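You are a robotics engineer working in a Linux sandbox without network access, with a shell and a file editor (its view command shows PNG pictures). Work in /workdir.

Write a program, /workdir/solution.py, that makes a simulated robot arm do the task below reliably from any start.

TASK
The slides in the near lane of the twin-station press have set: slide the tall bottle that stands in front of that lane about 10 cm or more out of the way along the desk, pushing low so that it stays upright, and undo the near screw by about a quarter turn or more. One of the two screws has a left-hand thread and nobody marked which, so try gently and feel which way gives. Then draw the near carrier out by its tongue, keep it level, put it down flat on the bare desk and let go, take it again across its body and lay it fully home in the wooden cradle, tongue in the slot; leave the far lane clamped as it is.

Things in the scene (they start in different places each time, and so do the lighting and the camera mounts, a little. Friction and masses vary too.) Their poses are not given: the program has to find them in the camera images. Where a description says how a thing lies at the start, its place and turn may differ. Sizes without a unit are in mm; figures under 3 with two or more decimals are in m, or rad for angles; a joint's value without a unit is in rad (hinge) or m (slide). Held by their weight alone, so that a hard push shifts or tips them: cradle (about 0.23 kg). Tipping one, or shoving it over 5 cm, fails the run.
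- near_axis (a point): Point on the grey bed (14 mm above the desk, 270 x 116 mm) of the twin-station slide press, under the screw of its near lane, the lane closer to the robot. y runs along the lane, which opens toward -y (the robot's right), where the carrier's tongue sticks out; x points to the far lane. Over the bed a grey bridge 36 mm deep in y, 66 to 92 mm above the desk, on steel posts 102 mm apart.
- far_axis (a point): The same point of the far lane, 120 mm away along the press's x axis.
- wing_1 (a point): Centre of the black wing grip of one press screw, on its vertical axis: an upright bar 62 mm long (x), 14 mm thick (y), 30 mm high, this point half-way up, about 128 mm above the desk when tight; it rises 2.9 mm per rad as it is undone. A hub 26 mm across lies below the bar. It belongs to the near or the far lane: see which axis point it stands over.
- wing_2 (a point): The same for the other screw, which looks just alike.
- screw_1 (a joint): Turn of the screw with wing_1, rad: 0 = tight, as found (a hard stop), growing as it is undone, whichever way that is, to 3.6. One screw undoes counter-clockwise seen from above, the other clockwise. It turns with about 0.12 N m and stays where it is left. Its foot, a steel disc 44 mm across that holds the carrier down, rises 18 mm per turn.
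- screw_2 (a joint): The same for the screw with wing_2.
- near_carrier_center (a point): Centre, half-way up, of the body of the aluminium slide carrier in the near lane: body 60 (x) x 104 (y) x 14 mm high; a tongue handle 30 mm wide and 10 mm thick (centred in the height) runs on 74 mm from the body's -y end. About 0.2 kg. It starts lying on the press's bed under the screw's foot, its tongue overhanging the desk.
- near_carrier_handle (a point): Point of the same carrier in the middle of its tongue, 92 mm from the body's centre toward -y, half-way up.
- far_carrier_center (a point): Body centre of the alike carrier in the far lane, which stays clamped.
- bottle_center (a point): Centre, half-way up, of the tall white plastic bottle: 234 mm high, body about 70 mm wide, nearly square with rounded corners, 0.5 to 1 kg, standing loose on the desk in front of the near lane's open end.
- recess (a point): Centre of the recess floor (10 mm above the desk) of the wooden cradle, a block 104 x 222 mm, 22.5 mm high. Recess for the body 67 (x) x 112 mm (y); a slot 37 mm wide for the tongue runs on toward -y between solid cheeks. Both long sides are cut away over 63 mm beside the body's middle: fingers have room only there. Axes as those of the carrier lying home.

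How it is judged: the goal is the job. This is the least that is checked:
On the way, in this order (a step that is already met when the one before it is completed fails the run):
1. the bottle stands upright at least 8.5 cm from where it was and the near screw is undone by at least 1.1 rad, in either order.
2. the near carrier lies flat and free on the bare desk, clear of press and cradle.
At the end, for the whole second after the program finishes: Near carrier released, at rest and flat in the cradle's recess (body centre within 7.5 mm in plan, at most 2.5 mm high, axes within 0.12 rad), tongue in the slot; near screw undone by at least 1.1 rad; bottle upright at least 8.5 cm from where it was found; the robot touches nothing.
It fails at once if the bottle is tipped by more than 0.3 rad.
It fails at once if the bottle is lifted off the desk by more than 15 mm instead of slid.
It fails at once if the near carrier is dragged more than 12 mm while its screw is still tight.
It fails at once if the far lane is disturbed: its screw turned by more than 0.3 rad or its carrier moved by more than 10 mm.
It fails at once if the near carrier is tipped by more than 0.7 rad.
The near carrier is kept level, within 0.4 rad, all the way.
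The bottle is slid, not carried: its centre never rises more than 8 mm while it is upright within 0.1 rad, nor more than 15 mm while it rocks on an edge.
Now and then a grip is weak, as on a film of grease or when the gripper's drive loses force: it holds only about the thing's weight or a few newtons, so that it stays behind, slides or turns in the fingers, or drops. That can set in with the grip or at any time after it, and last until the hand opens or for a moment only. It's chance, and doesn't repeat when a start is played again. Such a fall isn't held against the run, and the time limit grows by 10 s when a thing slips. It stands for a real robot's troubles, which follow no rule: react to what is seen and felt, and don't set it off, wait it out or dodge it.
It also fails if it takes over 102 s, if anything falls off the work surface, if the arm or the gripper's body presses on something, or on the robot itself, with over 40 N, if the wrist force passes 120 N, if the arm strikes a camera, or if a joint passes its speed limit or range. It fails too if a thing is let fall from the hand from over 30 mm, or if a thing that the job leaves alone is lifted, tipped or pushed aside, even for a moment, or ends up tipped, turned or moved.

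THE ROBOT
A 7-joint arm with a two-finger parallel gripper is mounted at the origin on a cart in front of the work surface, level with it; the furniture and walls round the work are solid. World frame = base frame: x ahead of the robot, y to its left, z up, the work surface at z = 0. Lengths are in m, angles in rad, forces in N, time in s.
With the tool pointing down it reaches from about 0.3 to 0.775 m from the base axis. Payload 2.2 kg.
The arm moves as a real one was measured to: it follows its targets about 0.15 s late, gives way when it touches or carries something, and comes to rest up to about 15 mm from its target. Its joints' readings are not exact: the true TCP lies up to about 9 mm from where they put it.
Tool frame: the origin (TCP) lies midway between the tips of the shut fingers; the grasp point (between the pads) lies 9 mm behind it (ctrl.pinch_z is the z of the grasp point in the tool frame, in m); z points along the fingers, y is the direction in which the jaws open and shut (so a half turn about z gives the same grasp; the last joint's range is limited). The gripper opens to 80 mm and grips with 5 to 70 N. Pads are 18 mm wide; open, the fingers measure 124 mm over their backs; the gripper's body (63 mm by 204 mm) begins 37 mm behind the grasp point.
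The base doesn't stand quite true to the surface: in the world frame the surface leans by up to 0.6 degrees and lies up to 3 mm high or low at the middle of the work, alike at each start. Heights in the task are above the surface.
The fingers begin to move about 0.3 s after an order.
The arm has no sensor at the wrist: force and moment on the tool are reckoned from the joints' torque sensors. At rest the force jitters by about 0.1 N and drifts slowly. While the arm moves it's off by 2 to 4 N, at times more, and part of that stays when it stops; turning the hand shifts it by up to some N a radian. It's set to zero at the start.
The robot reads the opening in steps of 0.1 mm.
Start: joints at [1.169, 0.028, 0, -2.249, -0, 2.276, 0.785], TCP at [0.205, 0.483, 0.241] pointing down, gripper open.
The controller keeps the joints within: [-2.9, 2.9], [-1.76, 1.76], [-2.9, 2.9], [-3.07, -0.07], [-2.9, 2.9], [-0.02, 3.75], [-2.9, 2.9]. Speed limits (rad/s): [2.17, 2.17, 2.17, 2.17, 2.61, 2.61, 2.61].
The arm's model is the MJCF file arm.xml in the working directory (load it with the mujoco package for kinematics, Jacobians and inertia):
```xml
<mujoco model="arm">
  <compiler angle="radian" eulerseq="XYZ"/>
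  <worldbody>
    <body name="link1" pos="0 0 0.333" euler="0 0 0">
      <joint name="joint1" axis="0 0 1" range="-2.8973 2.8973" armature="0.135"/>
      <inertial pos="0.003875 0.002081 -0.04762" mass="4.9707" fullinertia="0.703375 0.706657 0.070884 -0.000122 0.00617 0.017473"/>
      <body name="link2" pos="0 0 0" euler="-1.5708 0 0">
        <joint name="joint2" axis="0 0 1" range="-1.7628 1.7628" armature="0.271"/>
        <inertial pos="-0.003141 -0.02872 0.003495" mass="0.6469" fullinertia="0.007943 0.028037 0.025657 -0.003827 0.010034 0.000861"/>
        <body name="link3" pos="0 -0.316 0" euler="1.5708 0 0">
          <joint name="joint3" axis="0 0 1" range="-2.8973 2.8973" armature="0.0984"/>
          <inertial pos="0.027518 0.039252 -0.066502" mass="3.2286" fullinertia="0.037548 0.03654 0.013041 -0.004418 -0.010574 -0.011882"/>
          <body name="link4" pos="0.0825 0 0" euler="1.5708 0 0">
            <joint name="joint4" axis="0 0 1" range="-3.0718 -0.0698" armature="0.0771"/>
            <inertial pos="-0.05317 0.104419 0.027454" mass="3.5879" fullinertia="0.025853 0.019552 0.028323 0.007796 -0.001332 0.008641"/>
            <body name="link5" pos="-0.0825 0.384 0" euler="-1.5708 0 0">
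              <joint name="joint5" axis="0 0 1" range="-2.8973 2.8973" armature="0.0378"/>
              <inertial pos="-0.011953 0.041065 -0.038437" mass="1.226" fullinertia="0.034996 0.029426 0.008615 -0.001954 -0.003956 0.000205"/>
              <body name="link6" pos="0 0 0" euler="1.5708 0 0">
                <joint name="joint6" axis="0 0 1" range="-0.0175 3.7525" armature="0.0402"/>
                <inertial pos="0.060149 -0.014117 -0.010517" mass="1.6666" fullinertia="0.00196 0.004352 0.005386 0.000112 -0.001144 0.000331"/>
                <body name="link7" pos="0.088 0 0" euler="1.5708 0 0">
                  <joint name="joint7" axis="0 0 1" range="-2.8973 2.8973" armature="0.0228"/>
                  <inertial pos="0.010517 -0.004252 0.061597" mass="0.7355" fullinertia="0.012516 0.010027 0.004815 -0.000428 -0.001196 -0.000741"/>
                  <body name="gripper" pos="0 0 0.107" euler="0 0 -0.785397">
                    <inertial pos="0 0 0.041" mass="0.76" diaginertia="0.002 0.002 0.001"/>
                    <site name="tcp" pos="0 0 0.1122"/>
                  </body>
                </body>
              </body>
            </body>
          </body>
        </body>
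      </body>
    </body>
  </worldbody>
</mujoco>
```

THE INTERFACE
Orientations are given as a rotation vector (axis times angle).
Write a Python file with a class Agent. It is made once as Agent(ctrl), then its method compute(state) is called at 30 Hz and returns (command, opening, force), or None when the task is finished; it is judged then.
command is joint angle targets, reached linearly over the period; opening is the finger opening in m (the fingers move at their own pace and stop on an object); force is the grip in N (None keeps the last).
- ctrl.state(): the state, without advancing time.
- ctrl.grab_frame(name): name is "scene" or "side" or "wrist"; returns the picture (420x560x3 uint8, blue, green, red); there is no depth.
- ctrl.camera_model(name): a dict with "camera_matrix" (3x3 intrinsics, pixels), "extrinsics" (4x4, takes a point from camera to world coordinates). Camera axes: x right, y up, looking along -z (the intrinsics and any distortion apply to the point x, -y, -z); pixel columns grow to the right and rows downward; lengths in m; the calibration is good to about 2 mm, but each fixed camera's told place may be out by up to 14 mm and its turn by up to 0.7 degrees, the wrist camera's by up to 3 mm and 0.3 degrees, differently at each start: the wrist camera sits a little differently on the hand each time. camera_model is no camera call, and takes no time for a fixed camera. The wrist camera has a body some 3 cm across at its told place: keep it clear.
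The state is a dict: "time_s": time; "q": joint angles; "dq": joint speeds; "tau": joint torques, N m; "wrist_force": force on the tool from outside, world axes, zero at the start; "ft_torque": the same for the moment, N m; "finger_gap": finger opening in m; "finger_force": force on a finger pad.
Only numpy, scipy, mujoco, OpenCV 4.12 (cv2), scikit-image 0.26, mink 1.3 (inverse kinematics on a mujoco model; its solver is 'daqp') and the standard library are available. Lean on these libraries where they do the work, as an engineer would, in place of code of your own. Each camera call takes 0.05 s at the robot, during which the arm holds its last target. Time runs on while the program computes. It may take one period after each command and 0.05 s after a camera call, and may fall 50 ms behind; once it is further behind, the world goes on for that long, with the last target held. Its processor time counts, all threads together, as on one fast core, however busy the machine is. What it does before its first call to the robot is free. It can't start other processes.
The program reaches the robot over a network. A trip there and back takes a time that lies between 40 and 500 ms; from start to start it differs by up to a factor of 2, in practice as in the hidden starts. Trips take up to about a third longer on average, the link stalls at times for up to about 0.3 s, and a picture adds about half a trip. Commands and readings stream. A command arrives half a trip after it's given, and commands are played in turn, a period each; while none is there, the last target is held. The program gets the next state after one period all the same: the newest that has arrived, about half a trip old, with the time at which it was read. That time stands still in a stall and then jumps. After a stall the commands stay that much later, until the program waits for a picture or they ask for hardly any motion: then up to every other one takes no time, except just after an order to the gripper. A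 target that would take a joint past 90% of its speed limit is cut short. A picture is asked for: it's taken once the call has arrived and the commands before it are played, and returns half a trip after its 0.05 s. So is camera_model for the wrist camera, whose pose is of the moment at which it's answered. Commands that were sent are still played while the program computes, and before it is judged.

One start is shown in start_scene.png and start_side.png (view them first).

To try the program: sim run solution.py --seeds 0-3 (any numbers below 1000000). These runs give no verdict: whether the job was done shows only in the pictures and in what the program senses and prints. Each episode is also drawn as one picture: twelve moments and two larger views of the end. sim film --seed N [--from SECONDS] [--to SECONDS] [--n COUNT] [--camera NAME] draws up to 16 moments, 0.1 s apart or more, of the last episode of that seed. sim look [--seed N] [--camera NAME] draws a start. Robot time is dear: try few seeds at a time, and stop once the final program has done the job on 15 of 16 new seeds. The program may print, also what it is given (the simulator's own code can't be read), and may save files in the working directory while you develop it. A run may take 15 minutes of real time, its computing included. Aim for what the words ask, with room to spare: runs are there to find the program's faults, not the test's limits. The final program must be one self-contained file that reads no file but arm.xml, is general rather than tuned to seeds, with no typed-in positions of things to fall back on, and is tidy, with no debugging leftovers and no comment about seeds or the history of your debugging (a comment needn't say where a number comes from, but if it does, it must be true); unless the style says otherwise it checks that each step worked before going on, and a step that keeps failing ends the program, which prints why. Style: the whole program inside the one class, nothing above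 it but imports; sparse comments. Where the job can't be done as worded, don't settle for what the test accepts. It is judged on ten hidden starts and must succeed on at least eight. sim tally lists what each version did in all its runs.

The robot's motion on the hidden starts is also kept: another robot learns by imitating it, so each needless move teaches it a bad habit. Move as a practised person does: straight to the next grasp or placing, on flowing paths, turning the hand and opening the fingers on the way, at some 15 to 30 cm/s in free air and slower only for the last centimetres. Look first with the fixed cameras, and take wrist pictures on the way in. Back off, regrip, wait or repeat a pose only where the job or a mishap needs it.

View /workdir/start_scene.png

View /workdir/start_side.png

```bash
cd /workdir; ls -la; sim --help; sim run --help; sim look --help; sim film --help; nproc; python -V
```

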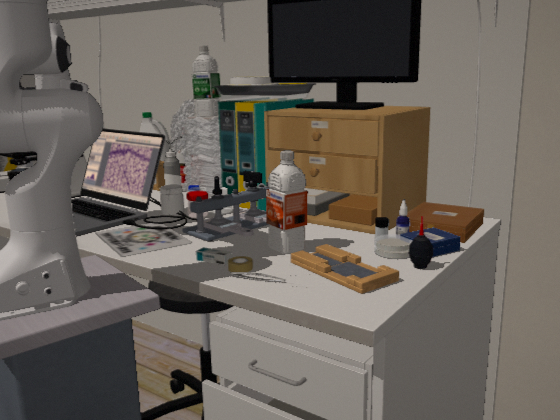

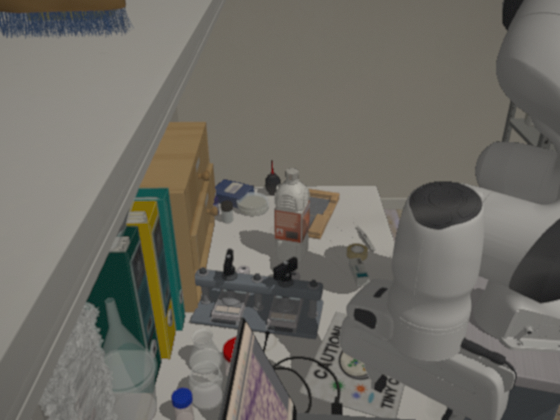

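```text
total 632
drwxr-xr-x  3 agent agent   4096 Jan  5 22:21 .
drwxr-xr-x 23 root  root    4096 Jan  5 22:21 ..
-rw-r--r--  1 agent agent   2543 Jan  1  1970 arm.xml
drwxr-xr-x  2 agent agent   4096 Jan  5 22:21 pics
-rw-r--r--  1 agent agent 343365 Jan  1  1970 start_scene.png
-rw-r--r--  1 agent agent 282832 Jan  1  1970 start_side.png
usage: sim [-h] {run,look,film,tally} ...

positional arguments:
  {run,look,film,tally}

options:
  -h, --help            show this help message and exit
usage: sim run [-h] [--seeds SEEDS] [--film] program

positional arguments:
  program

options:
  -h, --help     show this help message and exit
  --seeds SEEDS
  --film
usage: sim look [-h] [--seed SEED] [--camera CAMERA]

options:
  -h, --help       show this help message and exit
  --seed SEED
  --camera CAMERA
usage: sim film [-h] [--seed SEED] [--from START] [--to STOP] [--n N]
                [--camera CAMERA]

options:
  -h, --help       show this help message and exit
  --seed SEED
  --from START
  --to STOP
  --n N
  --camera CAMERA
4
Python 3.13.15
```

```bash
cd /workdir; for s in 0 1 2 3; do sim look --seed $s; done; sim look --seed 0 --camera wrist; ls pics; sim tally
```

```text
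picture: /workdir/pics/look_1.png
picture: /workdir/pics/look_2.png
picture: /workdir/pics/look_3.png
picture: /workdir/pics/look_4.png
picture: /workdir/pics/look_5.png
look_1.png
look_2.png
look_3.png
look_4.png
look_5.png
no runs yet
```

View /workdir/pics/look_1.png

View /workdir/pics/look_2.png

View /workdir/pics/look_3.png

View /workdir/pics/look_5.png

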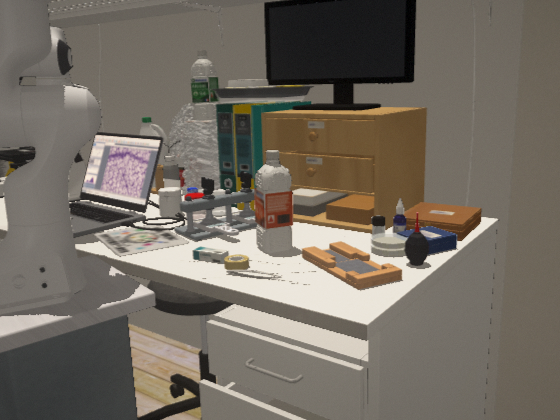

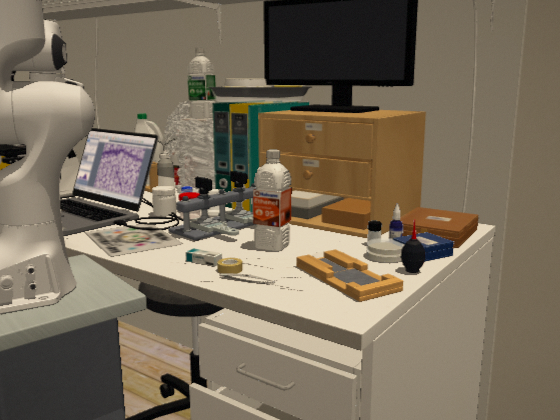

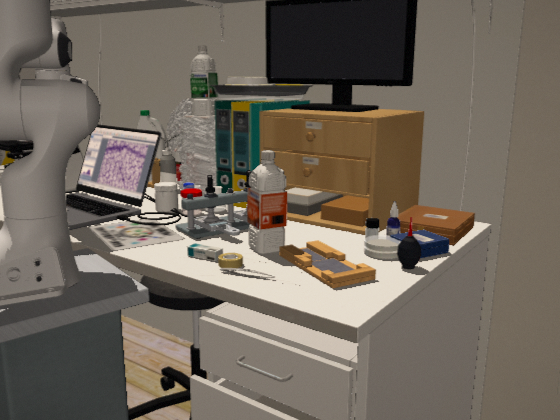

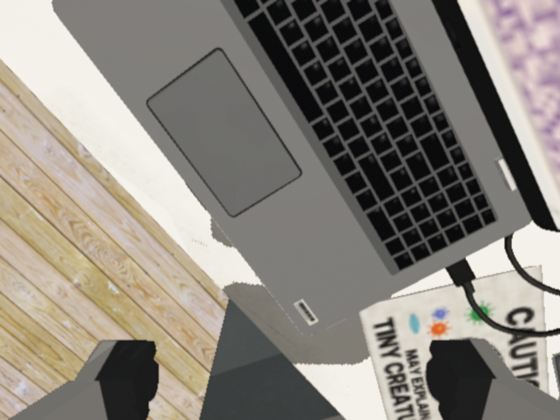

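```bash
cd /workdir; mkdir -p data dev; cat > dev/probe0.py <<'E'
import numpy as np, pickle, os, time
class Agent:
    def __init__(s, ctrl):
        s.c=ctrl
    def compute(s, st):
        d={'st':st}
        for n in ('scene','side','wrist'):
            t=s.c.state()['time_s']
            d[n]=(s.c.grab_frame(n), s.c.camera_model(n))
            print(n,t,s.c.state()['time_s'])
        k=0
        while os.path.exists(f'/workdir/data/s{k}.pkl'): k+=1
        pickle.dump(d,open(f'/workdir/data/s{k}.pkl','wb'))
        print(k, os.getcwd(), s.c.pinch_z, [a for a in dir(s.c) if a[0]!='_'])
        if k==0:
            print(st)
            for n in ('scene','side','wrist'): print(d[n][1])
        return None
E
sim run dev/probe0.py --seeds 0; ls data
```

```text
seed 0: ran (2.13 s)
  peaks (forces smoothed over 0.04 s; joint_speed as a share of its limit): {'wrist_N': 0.03, 'joint_speed': 0.0}
  printed:
    scene 0.0 0.1667
    side 0.1667 0.4
    wrist 0.4 0.775
    0 /workdir -0.0088 ['Unreachable', 'camera_model', 'grab_frame', 'pinch_z', 'state']
    {'time_s': 0.0, 'q': array([ 1.16887348e+00,  3.07746910e-02,  1.51299842e-04, -2.24817162e+00,
           -1.67949177e-06,  2.27628307e+00,  7.85450386e-01]), 'dq': array([-0.00208793, -0.00083051, -0.00167276, -0.00064838,  0.00066518,
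            0.00342358,  0.0005347 ]), 'tau': array([  0.26338113, -30.13866657,   0.33162518,  21.26037078,
             0.4662694 ,   2.40880485,  -0.07350406]), 'wrist_force': array([0., 0., 0.]), 'ft_torque': array([-0.00195923, -0.0012673 , -0.00294699]), 'finger_force': 0.0, 'finger_gap': 0.080496}
    {'camera_matrix': array([[546.8576763 ,   0.        , 284.7959963 ],
           [  0.        , 546.8576763 , 208.66607179],
           [  0.        ,   0.        ,   1.        ]]), 'extrinsics': array([[ 0.76608358,  0.16698771, -0.62066984, -0.2821598 ],
           [-0.64213649,  0.15697508, -0.75034629, -1.08619773],
           [-0.02786891,  0.97338273,  0.22748493,  0.39826012],
           [ 0.        ,  0.        ,  0.        ,  1.        ]])}
    {'camera_matrix': array([[541.12460338,   0.        , 280.4739535 ],
           [  0.        , 541.12460338, 210.6018892 ],
           [  0.        ,   0.        ,   1.        ]]), 'extrinsics': array([[-0.96792418,  0.11532183, -0.22321211,  0.20769239],
           [-0.25078063, -0.49730989,  0.83053714,  0.97833682],
           [-0.01522652,  0.85987426,  0.51027875,  0.77259593],
           [ 0.        ,  0.        ,  0.        ,  1.        ]])}
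    {'camera_matrix': array([[386.7198575 ,   0.        , 278.57523183],
           [  0.        , 386.7198575 , 213.18112568],
           [  0.        ,   0.        ,   1.        ]]), 'extrinsics': array([[ 9.20658051e-01,  3.63167474e-01,  1.43171711e-01,
             2.34582002e-01],
           [-3.90369933e-01,  8.56256660e-01,  3.38283679e-01,
             5.57080435e-01],
           [ 2.61897828e-04, -3.67333524e-01,  9.30089250e-01,
             3.32009482e-01],
           [ 0.00000000e+00,  0.00000000e+00,  0.00000000e+00,
             1.00000000e+00]])}
1 run
s0.pkl
```

```bash
cd /workdir; for s in 1 2 3 4 5 6 7 8 9 10 11; do sim run dev/probe0.py --seeds $s | grep -E "ran|wrist "; done; ls data pics
cat > dev/common.py <<'E'
import numpy as np, pickle, cv2, mujoco
np.set_printoptions(precision=4,suppress=True,linewidth=160)
def proj(cam,P):
    E=cam['extrinsics'];K=cam['camera_matrix']
    p=(np.asarray(P)-E[:3,3])@E[:3,:3]*[1,-1,-1]
    return p[...,:2]/p[...,2:]*K[0,0]+K[:2,2]
def back(cam,uv,z):
    E=cam['extrinsics'];K=cam['camera_matrix']
    uv=np.asarray(uv,float)
    d=np.concatenate([(uv-K[:2,2])/K[0,0],np.ones(uv.shape[:-1]+(1,))],-1)*[1,-1,-1]@E[:3,:3].T
    return E[:3,3]+d*((z-E[2,3])/d[...,2:])
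def ortho(img,cam,z=0,x=(0.15,0.85),y=(-0.55,0.45),r=0.001,grid=True):
    xs=np.arange(x[1],x[0],-r);ys=np.arange(y[1],y[0],-r)
    X,Y=np.meshgrid(xs,ys,indexing='ij')
    uv=proj(cam,np.stack([X,Y,0*X+z],-1)).astype('f4')
    o=cv2.remap(img,uv[...,0],uv[...,1],cv2.INTER_CUBIC)
    if grid:
      for gx in np.arange(np.ceil(x[0]*10)/10,x[1],.1):
        i=int((x[1]-gx)/r);cv2.line(o,(0,i),(o.shape[1],i),(0,255,0),1);cv2.putText(o,f'{gx:.1f}',(2,i-2),0,.4,(0,0,255))
      for gy in np.arange(np.ceil(y[0]*10)/10,y[1],.1):
        j=int((y[1]-gy)/r);cv2.line(o,(j,0),(j,o.shape[0]),(0,255,0),1);cv2.putText(o,f'{gy:.1f}',(j+2,12),0,.4,(0,0,255))
    return o
M=mujoco.MjModel.from_xml_path('/workdir/arm.xml');D=mujoco.MjData(M)
def fk(q):
    D.qpos[:]=q;mujoco.mj_kinematics(M,D);T=np.eye(4);T[:3,:3]=D.site_xmat[0].reshape(3,3);T[:3,3]=D.site_xpos[0];return T
E
cat > dev/a.py <<'E'
from common import *
ims=[];ims2=[]
for k in range(12):
    d=pickle.load(open(f'/workdir/data/s{k}.pkl','rb'))
    if k<3: print(fk(d['st']['q'])); print(np.linalg.inv(fk(d['st']['q']))@d['wrist'][1]['extrinsics'])
    ims.append(cv2.resize(d['scene'][0][140:310,160:440],None,fx=2,fy=2,interpolation=cv2.INTER_CUBIC))
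    ims2.append(cv2.resize(d['side'][0][150:350,170:400],None,fx=2,fy=2,interpolation=cv2.INTER_CUBIC))
    if k==0: cv2.imwrite('/workdir/pics/o.png',np.vstack([ortho(*d['scene']),ortho(*d['side'])]))
cv2.imwrite('/workdir/pics/a.png',np.vstack([np.hstack(ims[i:i+3]) for i in range(0,12,3)]))
cv2.imwrite('/workdir/pics/b.png',np.vstack([np.hstack(ims2[i:i+4]) for i in range(0,12,4)]))
E
python dev/a.py
```

View /workdir/pics/a.png

View /workdir/pics/b.png

View /workdir/pics/o.png

```text
seed 1: ran (1.91 s)
    wrist 0.3 0.5667
seed 2: ran (2.07 s)
    wrist 0.3667 0.7167
seed 3: ran (2.15 s)
    wrist 0.425 0.7917
seed 4: ran (1.87 s)
    wrist 0.2917 0.525
seed 5: ran (2.21 s)
    wrist 0.5083 0.85
seed 6: ran (2.07 s)
    wrist 0.3917 0.7167
seed 7: ran (2.14 s)
    wrist 0.4 0.775
seed 8: ran (1.91 s)
    wrist 0.325 0.575
seed 9: ran (2.04 s)
    wrist 0.3667 0.6917
seed 10: ran (2.13 s)
    wrist 0.4167 0.775
seed 11: ran (1.98 s)
    wrist 0.3417 0.6333
data:
s0.pkl
s1.pkl
s10.pkl
s11.pkl
s2.pkl
s3.pkl
s4.pkl
s5.pkl
s6.pkl
s7.pkl
s8.pkl
s9.pkl

pics:
look_1.png
look_2.png
look_3.png
look_4.png
look_5.png
[[ 0.3911  0.9203 -0.0011  0.2053]
 [ 0.9203 -0.3911 -0.0024  0.4831]
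 [-0.0027 -0.     -1.      0.2398]
 [ 0.      0.      0.      1.    ]]
[[ 0.0008  0.9311  0.3649  0.0793]
 [ 1.     -0.0006 -0.0005 -0.0019]
 [-0.0003  0.3649 -0.9311 -0.0924]
 [ 0.      0.      0.      1.    ]]
[[ 0.3911  0.9204 -0.001   0.2053]
 [ 0.9204 -0.3911 -0.0024  0.4831]
 [-0.0026 -0.     -1.      0.2398]
 [ 0.      0.      0.      1.    ]]
[[ 0.0007  0.9311  0.3649  0.0793]
 [ 1.     -0.0006 -0.0005 -0.0019]
 [-0.0003  0.3649 -0.9311 -0.0925]
 [ 0.      0.      0.      1.    ]]
[[ 0.391   0.9204 -0.001   0.2053]
 [ 0.9204 -0.391  -0.0024  0.4832]
 [-0.0026  0.     -1.      0.2398]
 [ 0.      0.      0.      1.    ]]
[[ 0.0007  0.931   0.3649  0.0793]
 [ 1.     -0.0005 -0.0005 -0.0019]
 [-0.0003  0.3649 -0.931  -0.0924]
 [ 0.      0.      0.      1.    ]]
```

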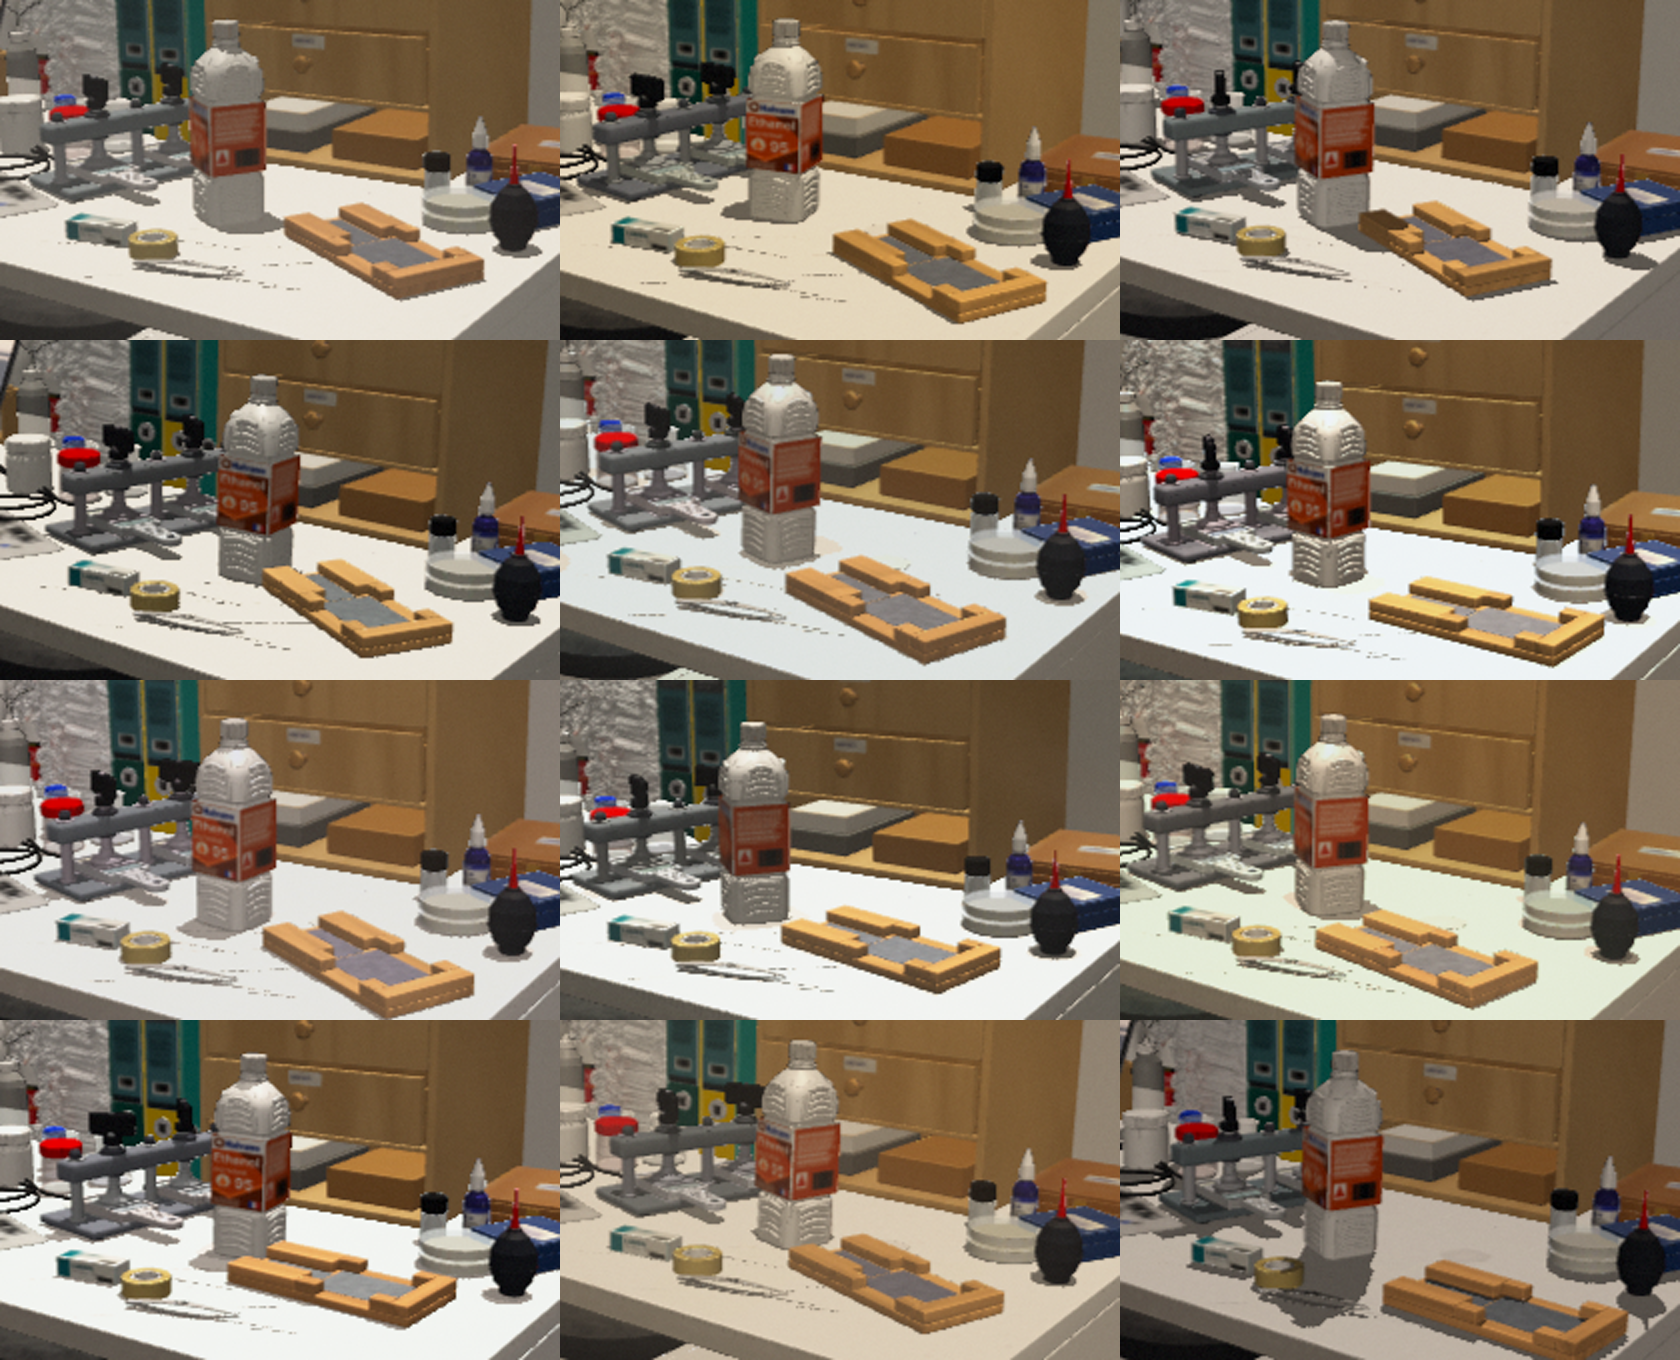

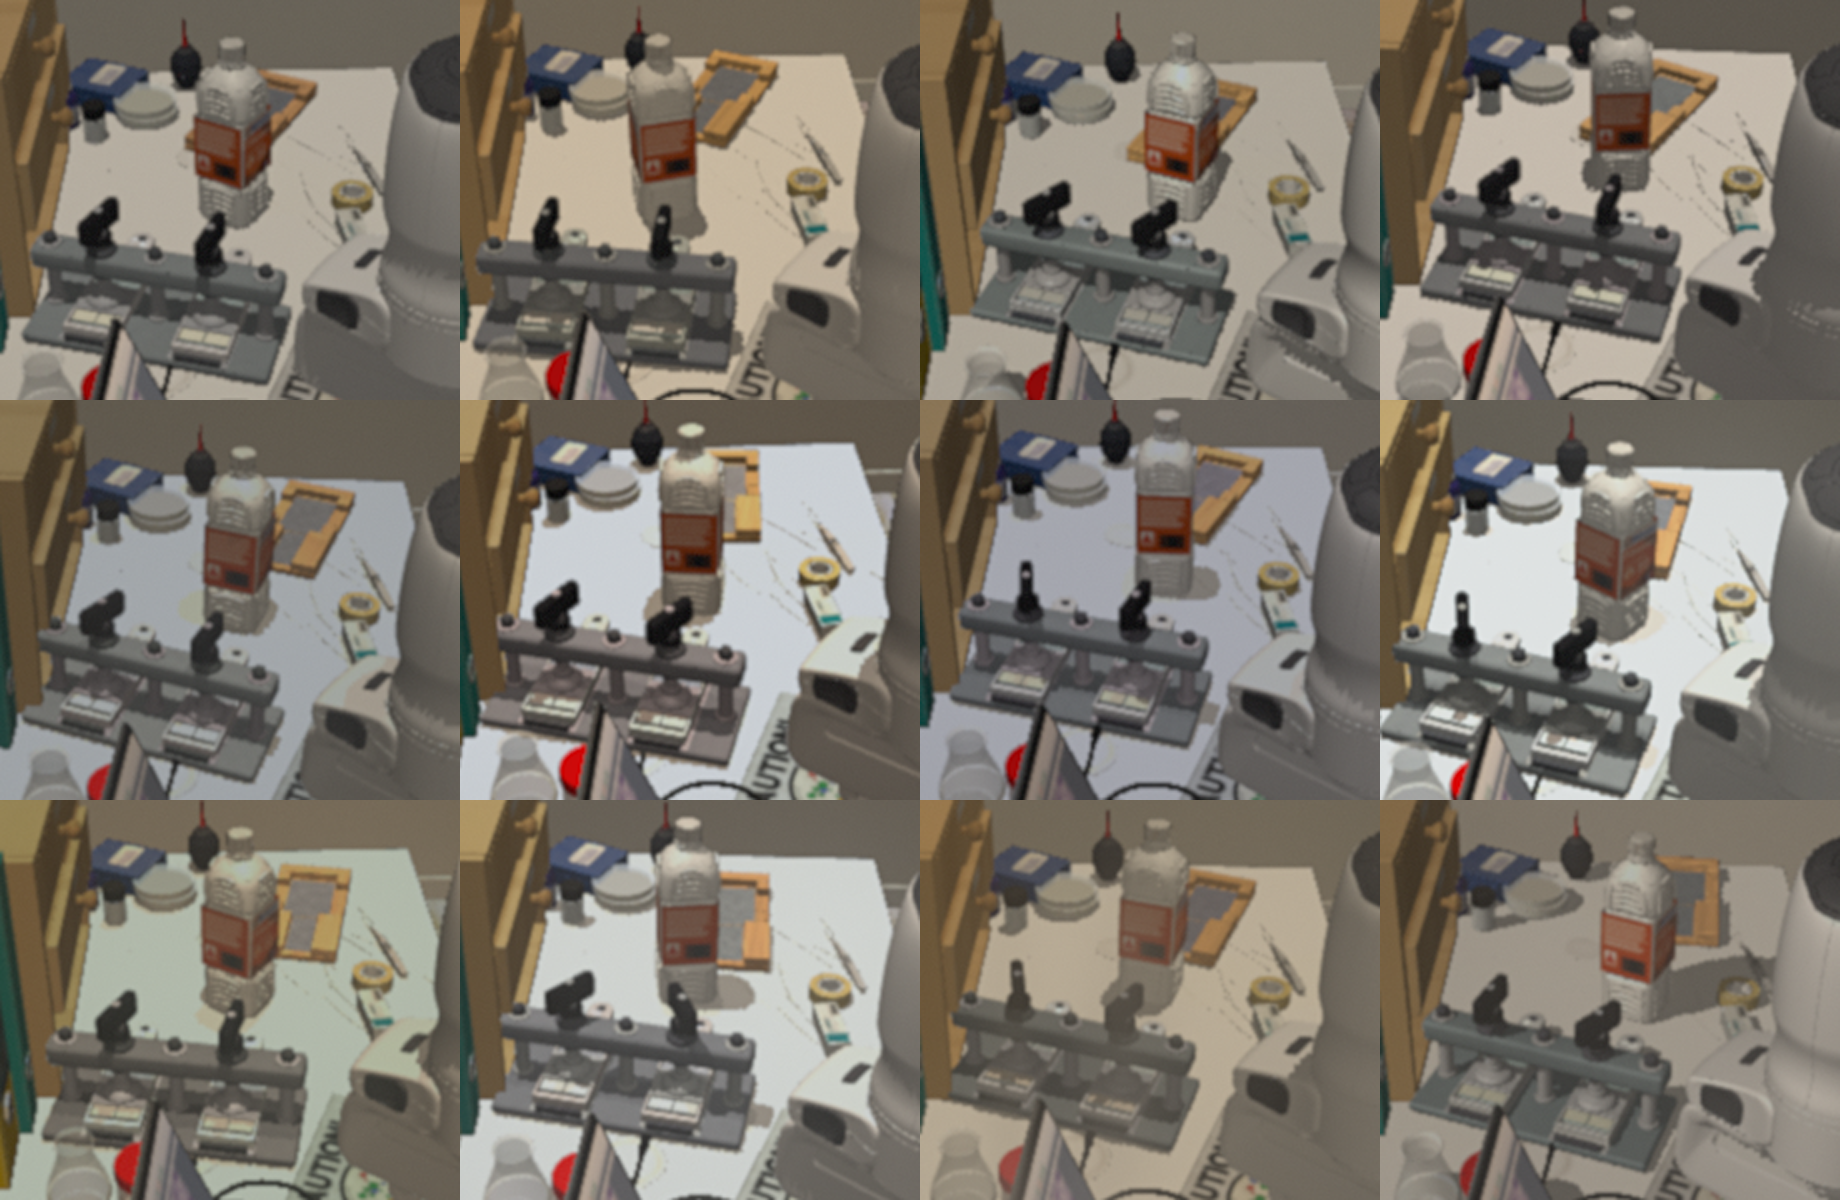

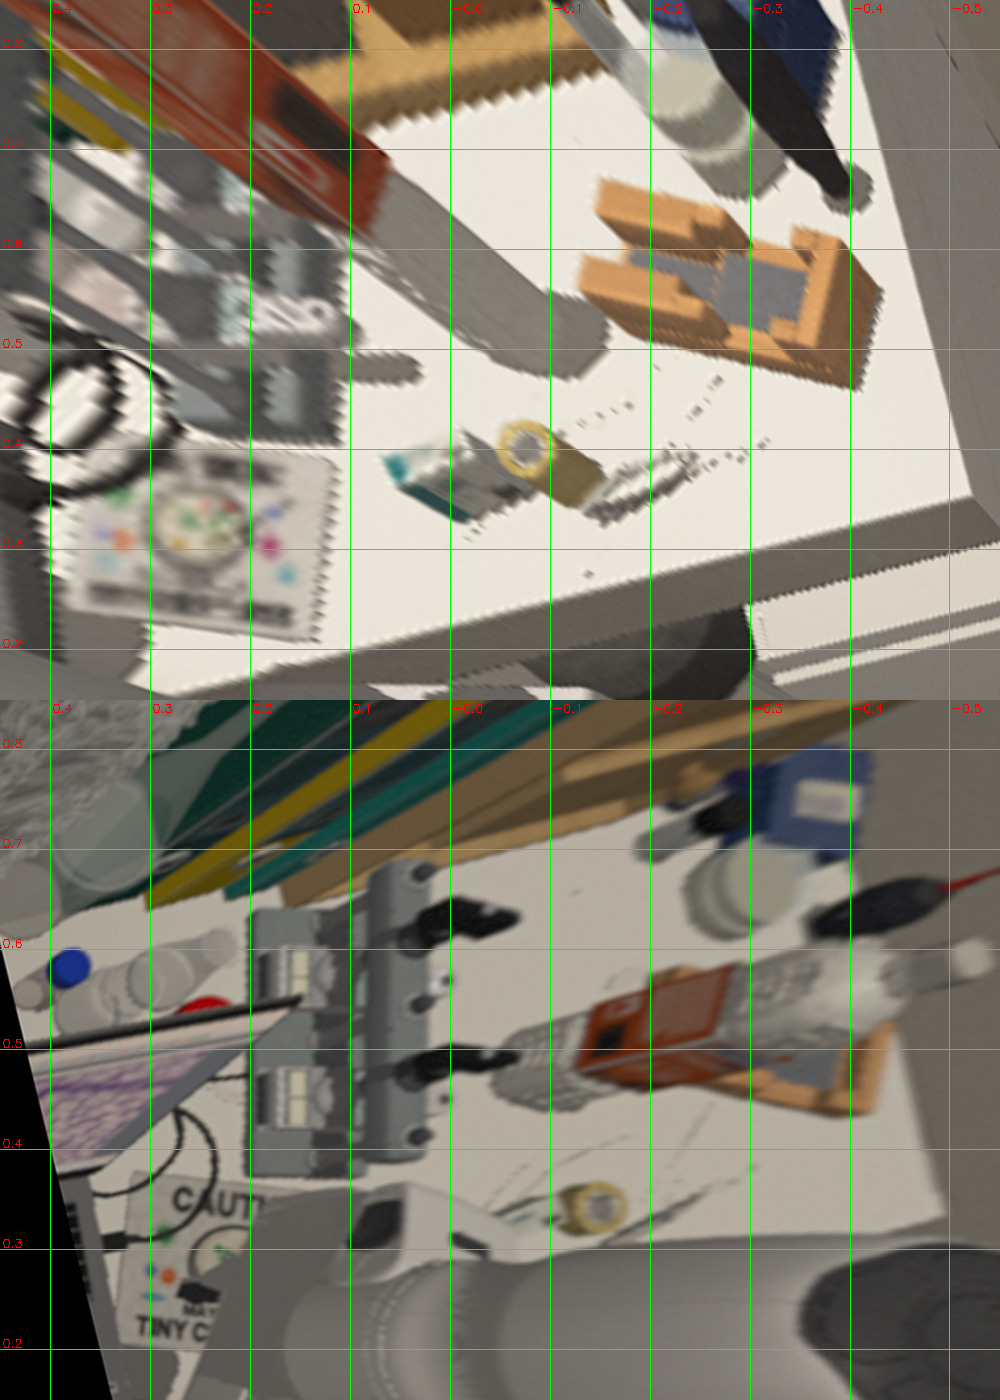

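```bash
cd /workdir; cat > dev/probe1.py <<'E'
import numpy as np, pickle, os, mujoco, mink
from scipy.spatial.transform import Rotation as Rot
class Agent:
    def __init__(s, ctrl):
        s.c=ctrl
        s.m=mujoco.MjModel.from_xml_path('arm.xml')
        s.cfg=mink.Configuration(s.m)
        s.task=mink.FrameTask('tcp','site',1.0,0.5,lm_damping=1e-4)
        s.post=mink.PostureTask(s.m,[0,0,.01,0,0,0,0])
        s.post.set_target(np.zeros(7))
        s.g=s.run(); s.log=[]; s.pics=[]
    def compute(s, st):
        s.st=st
        r=next(s.g,None)
        if r is not None: s.log.append((st,r))
        return r
    def ik(s,p):
        R=Rot.from_euler('ZX',[p[3],np.pi]).as_matrix()
        s.task.set_target(mink.SE3.from_rotation_and_translation(mink.SO3.from_matrix(R),p[:3]))
        for _ in range(3):
            s.cfg.integrate_inplace(mink.solve_ik(s.cfg,[s.task,s.post],1.,'daqp',1e-6),1.)
        return s.cfg.q.copy()
    def run(s):
        s.cfg.update(s.st['q'])
        p=np.array([.2053,.4831,.24,1.169])
        for n in ('scene','side'): s.pics.append((n,s.c.grab_frame(n),s.c.camera_model(n),s.st))
        for g in ([.36,.26,.27,1.3],[.45,.16,.22,1.3],[.45,.10,.30,0],[.56,-.08,.31,0],[.5,-.3,.31,0],[.5,-.33,.3,1.57]):
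            g=np.array(g); T=max(np.linalg.norm((g-p)[:3])/.17,abs(g[3]-p[3])/1.,.8);N=int(T*30)
            for i in range(N+20):
                u=min(1,(i+1)/N);u=u*u*(3-2*u)
                yield s.ik(p+(g-p)*u),.08,20
            p=g
            s.pics.append(('wrist',s.c.grab_frame('wrist'),s.c.camera_model('wrist'),s.c.state()))
        for n in ('scene','side'): s.pics.append((n,s.c.grab_frame(n),s.c.camera_model(n),s.st))
        k=0
        while os.path.exists(f'/workdir/data/p{k}.pkl'): k+=1
        pickle.dump((s.log,s.pics),open(f'/workdir/data/p{k}.pkl','wb'))
E
sim run dev/probe1.py --seeds 0
cat > dev/a.py <<'E'
from common import *
log,pics=pickle.load(open('/workdir/data/p0.pkl','rb'))
ims=[p[1] for p in pics[2:]]+[pics[0][1]]
cv2.imwrite('/workdir/pics/a.png',np.vstack([np.hstack(ims[i:i+3]) for i in range(0,9,3)]))
for st,r in log[::6]:
    print(f"{st['time_s']:.2f}",np.round((r[0]-st['q'])*1000,1),np.round((fk(r[0])-fk(st['q']))[:3,3]*1000,1),np.round(st['wrist_force'],1),np.round(st['ft_torque'],2))
for p in pics[2:8]: print((np.linalg.inv(fk(p[3]['q']))@p[2]['extrinsics'])[:3].ravel())
E
python dev/a.py; python -c "import matplotlib; print(matplotlib.__version__)"
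```

View /workdir/pics/a.png

```text
seed 0: ran (16.26 s)
  peaks (forces smoothed over 0.04 s; joint_speed as a share of its limit): {'wrist_N': 1.6, 'joint_speed': 0.58}
seed 0 drawn, picture: /workdir/pics/film_13_0.png
1 run
0.00 [-0.5 -2.2 -0.2 -2.7 -0.   3.2 -0.8] [ 0.2 -0.3  0.3] [0. 0. 0.] [-0. -0. -0.]
0.59 [-25.5 -26.8  -0.1 -28.7   0.    4.4 -33.1] [  8.9 -12.9   1.9] [-0.1 -0.  -0.1] [-0.02  0.    0.01]
0.80 [ -79.8  -77.7    0.1  -78.4   -0.1    5.  -106.4] [ 26.7 -39.    6.3] [-0.8  0.9  0.2] [ 0.13  0.08 -0.03]
1.00 [-133.6 -132.6    3.4 -122.4    0.     0.9 -179.9] [ 38.8 -64.5  13.6] [ 0.1  1.4 -0.9] [ 0.17 -0.06 -0.04]
1.19 [-175.4 -150.7    7.9 -130.     0.    -8.7 -230.1] [ 44.7 -79.7  16.2] [-0.4  1.8 -0.8] [ 0.26  0.01 -0.05]
1.40 [-187.1 -125.7   11.9  -97.5   -0.   -21.6 -242.2] [ 42.2 -78.4  14.8] [-0.8  2.3 -1.7] [ 0.31  0.07 -0.06]
1.61 [-173.1  -87.7   13.3  -55.4    0.   -33.9 -222.7] [ 35.6 -68.1  12.9] [-0.4  1.2 -1.3] [ 0.12  0.03 -0.02]
1.81 [-133.9  -54.5   13.9  -25.2   -0.   -36.1 -173.3] [ 24.5 -50.6  10.3] [ 0.1  0.  -1.2] [-0.04 -0.03 -0.  ]
2.01 [-68.3 -31.5  13.9 -11.3   0.  -29.8 -91.5] [  8.  -25.    6.5] [-0.6  1.2 -1.6] [ 0.17  0.09 -0.04]
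2.20 [-20.5 -22.2  13.8  -8.4   0.  -24.4 -29.9] [-3.8 -6.9  4.1] [-0.9  1.2 -1.8] [ 0.16  0.11 -0.04]
2.40 [-12.6 -21.1  12.7  -8.1  -0.  -23.5 -16.5] [-5.4 -4.3  3.8] [-2.3  1.7 -2.1] [ 0.19  0.32 -0.01]
2.60 [-12.6 -21.1  10.4  -7.8   0.  -23.5 -16.5] [-4.8 -5.   3.9] [-1.9  1.3 -1.9] [0.14 0.27 0.  ]
3.14 [-43.8  -8.2  10.4  -9.4   0.   -8.9 -47.7] [  4.6 -15.4  -1.3] [-1.8  1.3 -2. ] [ 0.13  0.25 -0.  ]
3.34 [-131.6   38.6   10.4   -4.1   -0.    33.3 -135.4] [ 31.7 -45.  -16.3] [-2.6  2.3 -1.6] [0.26 0.35 0.01]
3.55 [-166.3   99.7   10.5   25.5   -0.1   78.2 -172.8] [ 50.  -54.3 -27.7] [-3.4  2.6 -0.8] [ 0.37  0.51 -0.01]
3.73 [-127.2  109.5   12.2   49.1   -0.    70.  -135.7] [ 44.2 -39.4 -24. ] [-0.9  1.  -1.8] [ 0.11  0.08 -0.02]
3.94 [-39.8  45.3  12.4  34.2  -0.   20.2 -47.9] [17.9 -7.3 -5.3] [-1.9  0.4 -1. ] [0.08 0.34 0.02]
4.14 [ -8.    2.5  12.5   7.8  -0.    8.2 -13.5] [4.  3.5 2.8] [-0.8  0.9 -0.7] [ 0.18  0.17 -0.04]
4.34 [ -8.   -0.8   7.4   3.3   0.    8.2 -13.4] [3.3 0.8 2.5] [-1.2  1.5 -1.1] [ 0.19  0.14 -0.02]
4.91 [-8.8 -2.4  7.2  3.4  0.   6.6 -4.4] [3.3 0.3 3.1] [-1.2  1.1 -1.3] [ 0.15  0.15 -0.02]
5.11 [-20.9 -22.4   7.2   4.4  -0.  -14.4 115.3] [ 3.3 -5.8 11.2] [-1.3  1.1 -1.3] [ 0.14  0.16 -0.01]
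5.31 [-40.4 -57.1   7.2   5.8  -0.  -53.2 319.3] [  1.8 -16.   24.9] [-0.7  1.5 -2. ] [ 0.18  0.04 -0.01]
5.51 [ -50.   -82.2    7.2   10.5   -0.  -100.6  451.6] [ -3.9 -22.5  34.5] [-0.1  0.3 -2. ] [-0.02 -0.03  0.03]
5.71 [ -51.9  -78.     7.2   19.5   -0.  -113.9  487.6] [ -5.5 -23.5  35. ] [ 1.7 -0.9 -1.5] [-0.21 -0.27 -0.04]
5.91 [ -45.7  -58.     7.2   24.5   -0.  -101.   431. ] [ -4.8 -19.9  29. ] [ 1.8 -1.2 -0.4] [-0.23 -0.27 -0.08]
6.11 [-30.3 -33.6   7.2  21.5   0.  -74.2 282.9] [ -4.2 -12.1  18.6] [ 2.1 -0.2 -1.8] [-0.12 -0.31 -0.13]
6.31 [-12.9 -11.9   7.2  13.2  -0.  -43.8 106.2] [-3.6 -3.7  7.5] [ 2.8 -1.8 -0.9] [-0.34 -0.45 -0.18]
6.52 [ -8.3  -5.3   7.2  11.4  -0.  -34.6  35.1] [-3.  -1.4  4.6] [ 3.1 -2.2 -0.6] [-0.38 -0.48 -0.2 ]
6.70 [ -8.2  -5.4   7.2  11.4  -0.  -34.   25.1] [-2.9 -1.3  4.6] [ 3.1 -2.  -0.5] [-0.37 -0.5  -0.19]
7.28 [-16.3  -1.7   7.2  15.7   0.  -34.5  15.3] [-0.8 -4.7  4.9] [ 2.9 -1.9 -0.5] [-0.33 -0.46 -0.17]
7.48 [-70.9  26.4   7.3  48.3   0.  -39.1 -39.6] [ 13.4 -27.9   6.1] [ 3.  -1.6 -0.5] [-0.31 -0.47 -0.18]
7.69 [-128.9   79.6    7.2  106.3   -0.   -48.5 -121.4] [ 32.4 -54.5   6.1] [ 3.1 -0.4 -0.9] [-0.18 -0.5  -0.21]
7.88 [-144.2  130.4    8.3  161.7    0.   -63.9 -151.6] [ 42.8 -65.4   3.8] [ 2.6 -2.   0.3] [-0.34 -0.42 -0.2 ]
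8.09 [-122.1  141.9   10.6  183.6   -0.   -79.3 -131. ] [ 40.8 -59.5   3.7] [ 3.3 -1.5 -0.1] [-0.26 -0.5  -0.21]
8.28 [-87.8 121.7  11.2 166.1   0.  -82.2 -96.5] [ 31.7 -44.9   3.5] [ 2.1 -2.9  0.5] [-0.44 -0.3  -0.15]
8.47 [-40.9  65.4  11.2  98.2  -0.  -67.  -48.7] [ 14.8 -18.6   3.1] [ 3.4 -3.7 -0.3] [-0.58 -0.51 -0.22]
8.68 [-10.7  16.7  11.2  36.6   0.  -48.1 -17. ] [1.4 0.1 3.2] [ 2.9 -4.  -0.5] [-0.6  -0.4  -0.18]
8.88 [ -8.9   5.4   9.2  22.5  -0.1 -39.3 -14.5] [-1.1  0.3  3.9] [ 2.6 -2.5 -0.7] [-0.43 -0.38 -0.17]
9.08 [ -9.    5.5   8.7  21.7  -0.  -38.  -14.5] [-1.1 -0.   3.6] [ 2.2 -3.1 -0.5] [-0.52 -0.33 -0.17]
9.69 [-33.3   0.9   8.7  16.   -0.  -36.6 -38.9] [ -4.8 -13.3   3.6] [ 2.4 -3.1 -0.5] [-0.54 -0.36 -0.17]
9.90 [-92.2  -6.2   8.7   7.   -0.1 -34.3 -98. ] [-13.6 -45.4   3.6] [ 2.5 -2.1  0.2] [-0.41 -0.38 -0.18]
10.09 [-133.5   -5.4    9.1    7.9    0.   -32.3 -141.3] [-21.6 -66.8   3.8] [ 3.  -0.8  0.3] [-0.15 -0.47 -0.17]
10.28 [-147.5    8.4   11.2   25.4   -0.   -34.5 -156.5] [-24.7 -73.1   4. ] [ 3.5 -4.1 -0.8] [-0.71 -0.54 -0.24]
10.50 [-131.8   31.2   13.1   54.8    0.   -41.  -139.9] [-19.8 -65.2   4. ] [ 2.7 -1.8 -0.8] [-0.3  -0.38 -0.15]
10.70 [ -94.    47.7   13.8   72.1   -0.   -47.1 -101.8] [-10.7 -46.6   1.9] [ 3.3 -2.9  0.5] [-0.41 -0.51 -0.22]
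10.88 [-44.2  34.2  13.8  55.7  -0.  -48.3 -51.1] [ -2.7 -18.8   1.8] [ 2.1 -2.6  0.7] [-0.33 -0.34 -0.15]
11.09 [-11.1  12.6  13.8  31.    0.  -43.3 -15.9] [1.2 1.1 3.2] [ 2.3 -3.8 -1.6] [-0.61 -0.33 -0.18]
11.30 [-10.1   8.3  10.4  24.9  -0.  -39.4 -13.9] [-0.4  0.5  3.2] [ 1.6 -3.2 -1.9] [-0.6  -0.18 -0.13]
11.50 [-10.1   8.2   9.8  24.4  -0.1 -38.7 -13.9] [-0.6  0.1  3.1] [ 1.3 -3.4 -2.1] [-0.62 -0.15 -0.13]
12.04 [-12.   10.7   9.7  26.4   0.  -38.2 -86.1] [-0.6 -1.2  2.6] [ 1.7 -3.2 -2.1] [-0.61 -0.21 -0.14]
12.23 [ -17.2   17.1    9.7   31.7    0.   -37.1 -258.7] [-0.6 -4.8  1.5] [ 1.8 -2.9 -2. ] [-0.56 -0.21 -0.15]
12.43 [ -22.    24.9    9.8   38.3   -0.   -35.7 -415.8] [-0.2 -8.3  0.1] [ 1.9 -1.7 -1.4] [-0.34 -0.25 -0.13]
12.63 [ -22.7   28.6    9.8   41.9   -0.1  -34.2 -509.6] [ 0.7 -9.4 -0.4] [ 2.  -0.9 -0.6] [-0.17 -0.31 -0.12]
12.84 [ -21.9   28.4    9.8   41.7   -0.   -32.8 -521.5] [ 1.1 -9.2 -0.3] [ 2.4 -0.2 -0.3] [-0.04 -0.36 -0.12]
13.03 [ -21.    27.3    9.8   40.9   -0.   -31.7 -501.3] [ 1.3 -8.7 -0. ] [ 0.9 -0.7 -0.1] [-0.09 -0.11 -0.03]
13.23 [ -17.6   22.6    9.7   36.8   -0.   -31.1 -374.3] [ 1.4 -6.5  0.8] [-0.5  0.1 -0.5] [-0.    0.13  0.02]
13.43 [ -13.3   15.9    9.8   30.7   -0.   -30.9 -192.9] [ 1.3 -3.4  2.1] [-3.6  1.2 -0.5] [0.19 0.64 0.04]
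13.63 [-10.7  10.7   9.7  26.   -0.  -30.8 -56.8] [ 1.  -1.3  2.9] [-2.8 -0.3 -0.9] [-0.08  0.48  0.07]
13.83 [-10.6   9.6   9.7  24.8  -0.  -30.8 -22.1] [ 0.7 -1.1  3. ] [-2.4  0.1 -0.8] [0.01 0.43 0.03]
14.03 [-10.6   9.6   9.8  24.7   0.  -30.8 -17.4] [ 0.7 -1.1  2.9] [-2.7  0.6 -0.6] [0.07 0.49 0.01]
[ 0.0008  0.931   0.3649  0.0793  1.     -0.0006 -0.0006 -0.002  -0.0003  0.3649 -0.931  -0.0924]
[ 0.0007  0.931   0.3649  0.0792  1.     -0.0005 -0.0005 -0.0019 -0.0003  0.3649 -0.931  -0.0924]
[ 0.0008  0.931   0.3649  0.0793  1.     -0.0006 -0.0005 -0.002  -0.0003  0.3649 -0.931  -0.0924]
[ 0.0008  0.931   0.3649  0.0793  1.     -0.0006 -0.0006 -0.002  -0.0003  0.3649 -0.931  -0.0924]
[ 0.0007  0.931   0.3649  0.0793  1.     -0.0006 -0.0005 -0.0019 -0.0002  0.3649 -0.931  -0.0924]
[ 0.0009  0.9311  0.3649  0.0793  1.     -0.0007 -0.0005 -0.002  -0.0002  0.3649 -0.9311 -0.0924]
Traceback (most recent call last):
  File "<string>", line 1, in <module>
    import matplotlib; print(matplotlib.__version__)
    ^^^^^^^^^^^^^^^^^
ModuleNotFoundError: No module named 'matplotlib'
```

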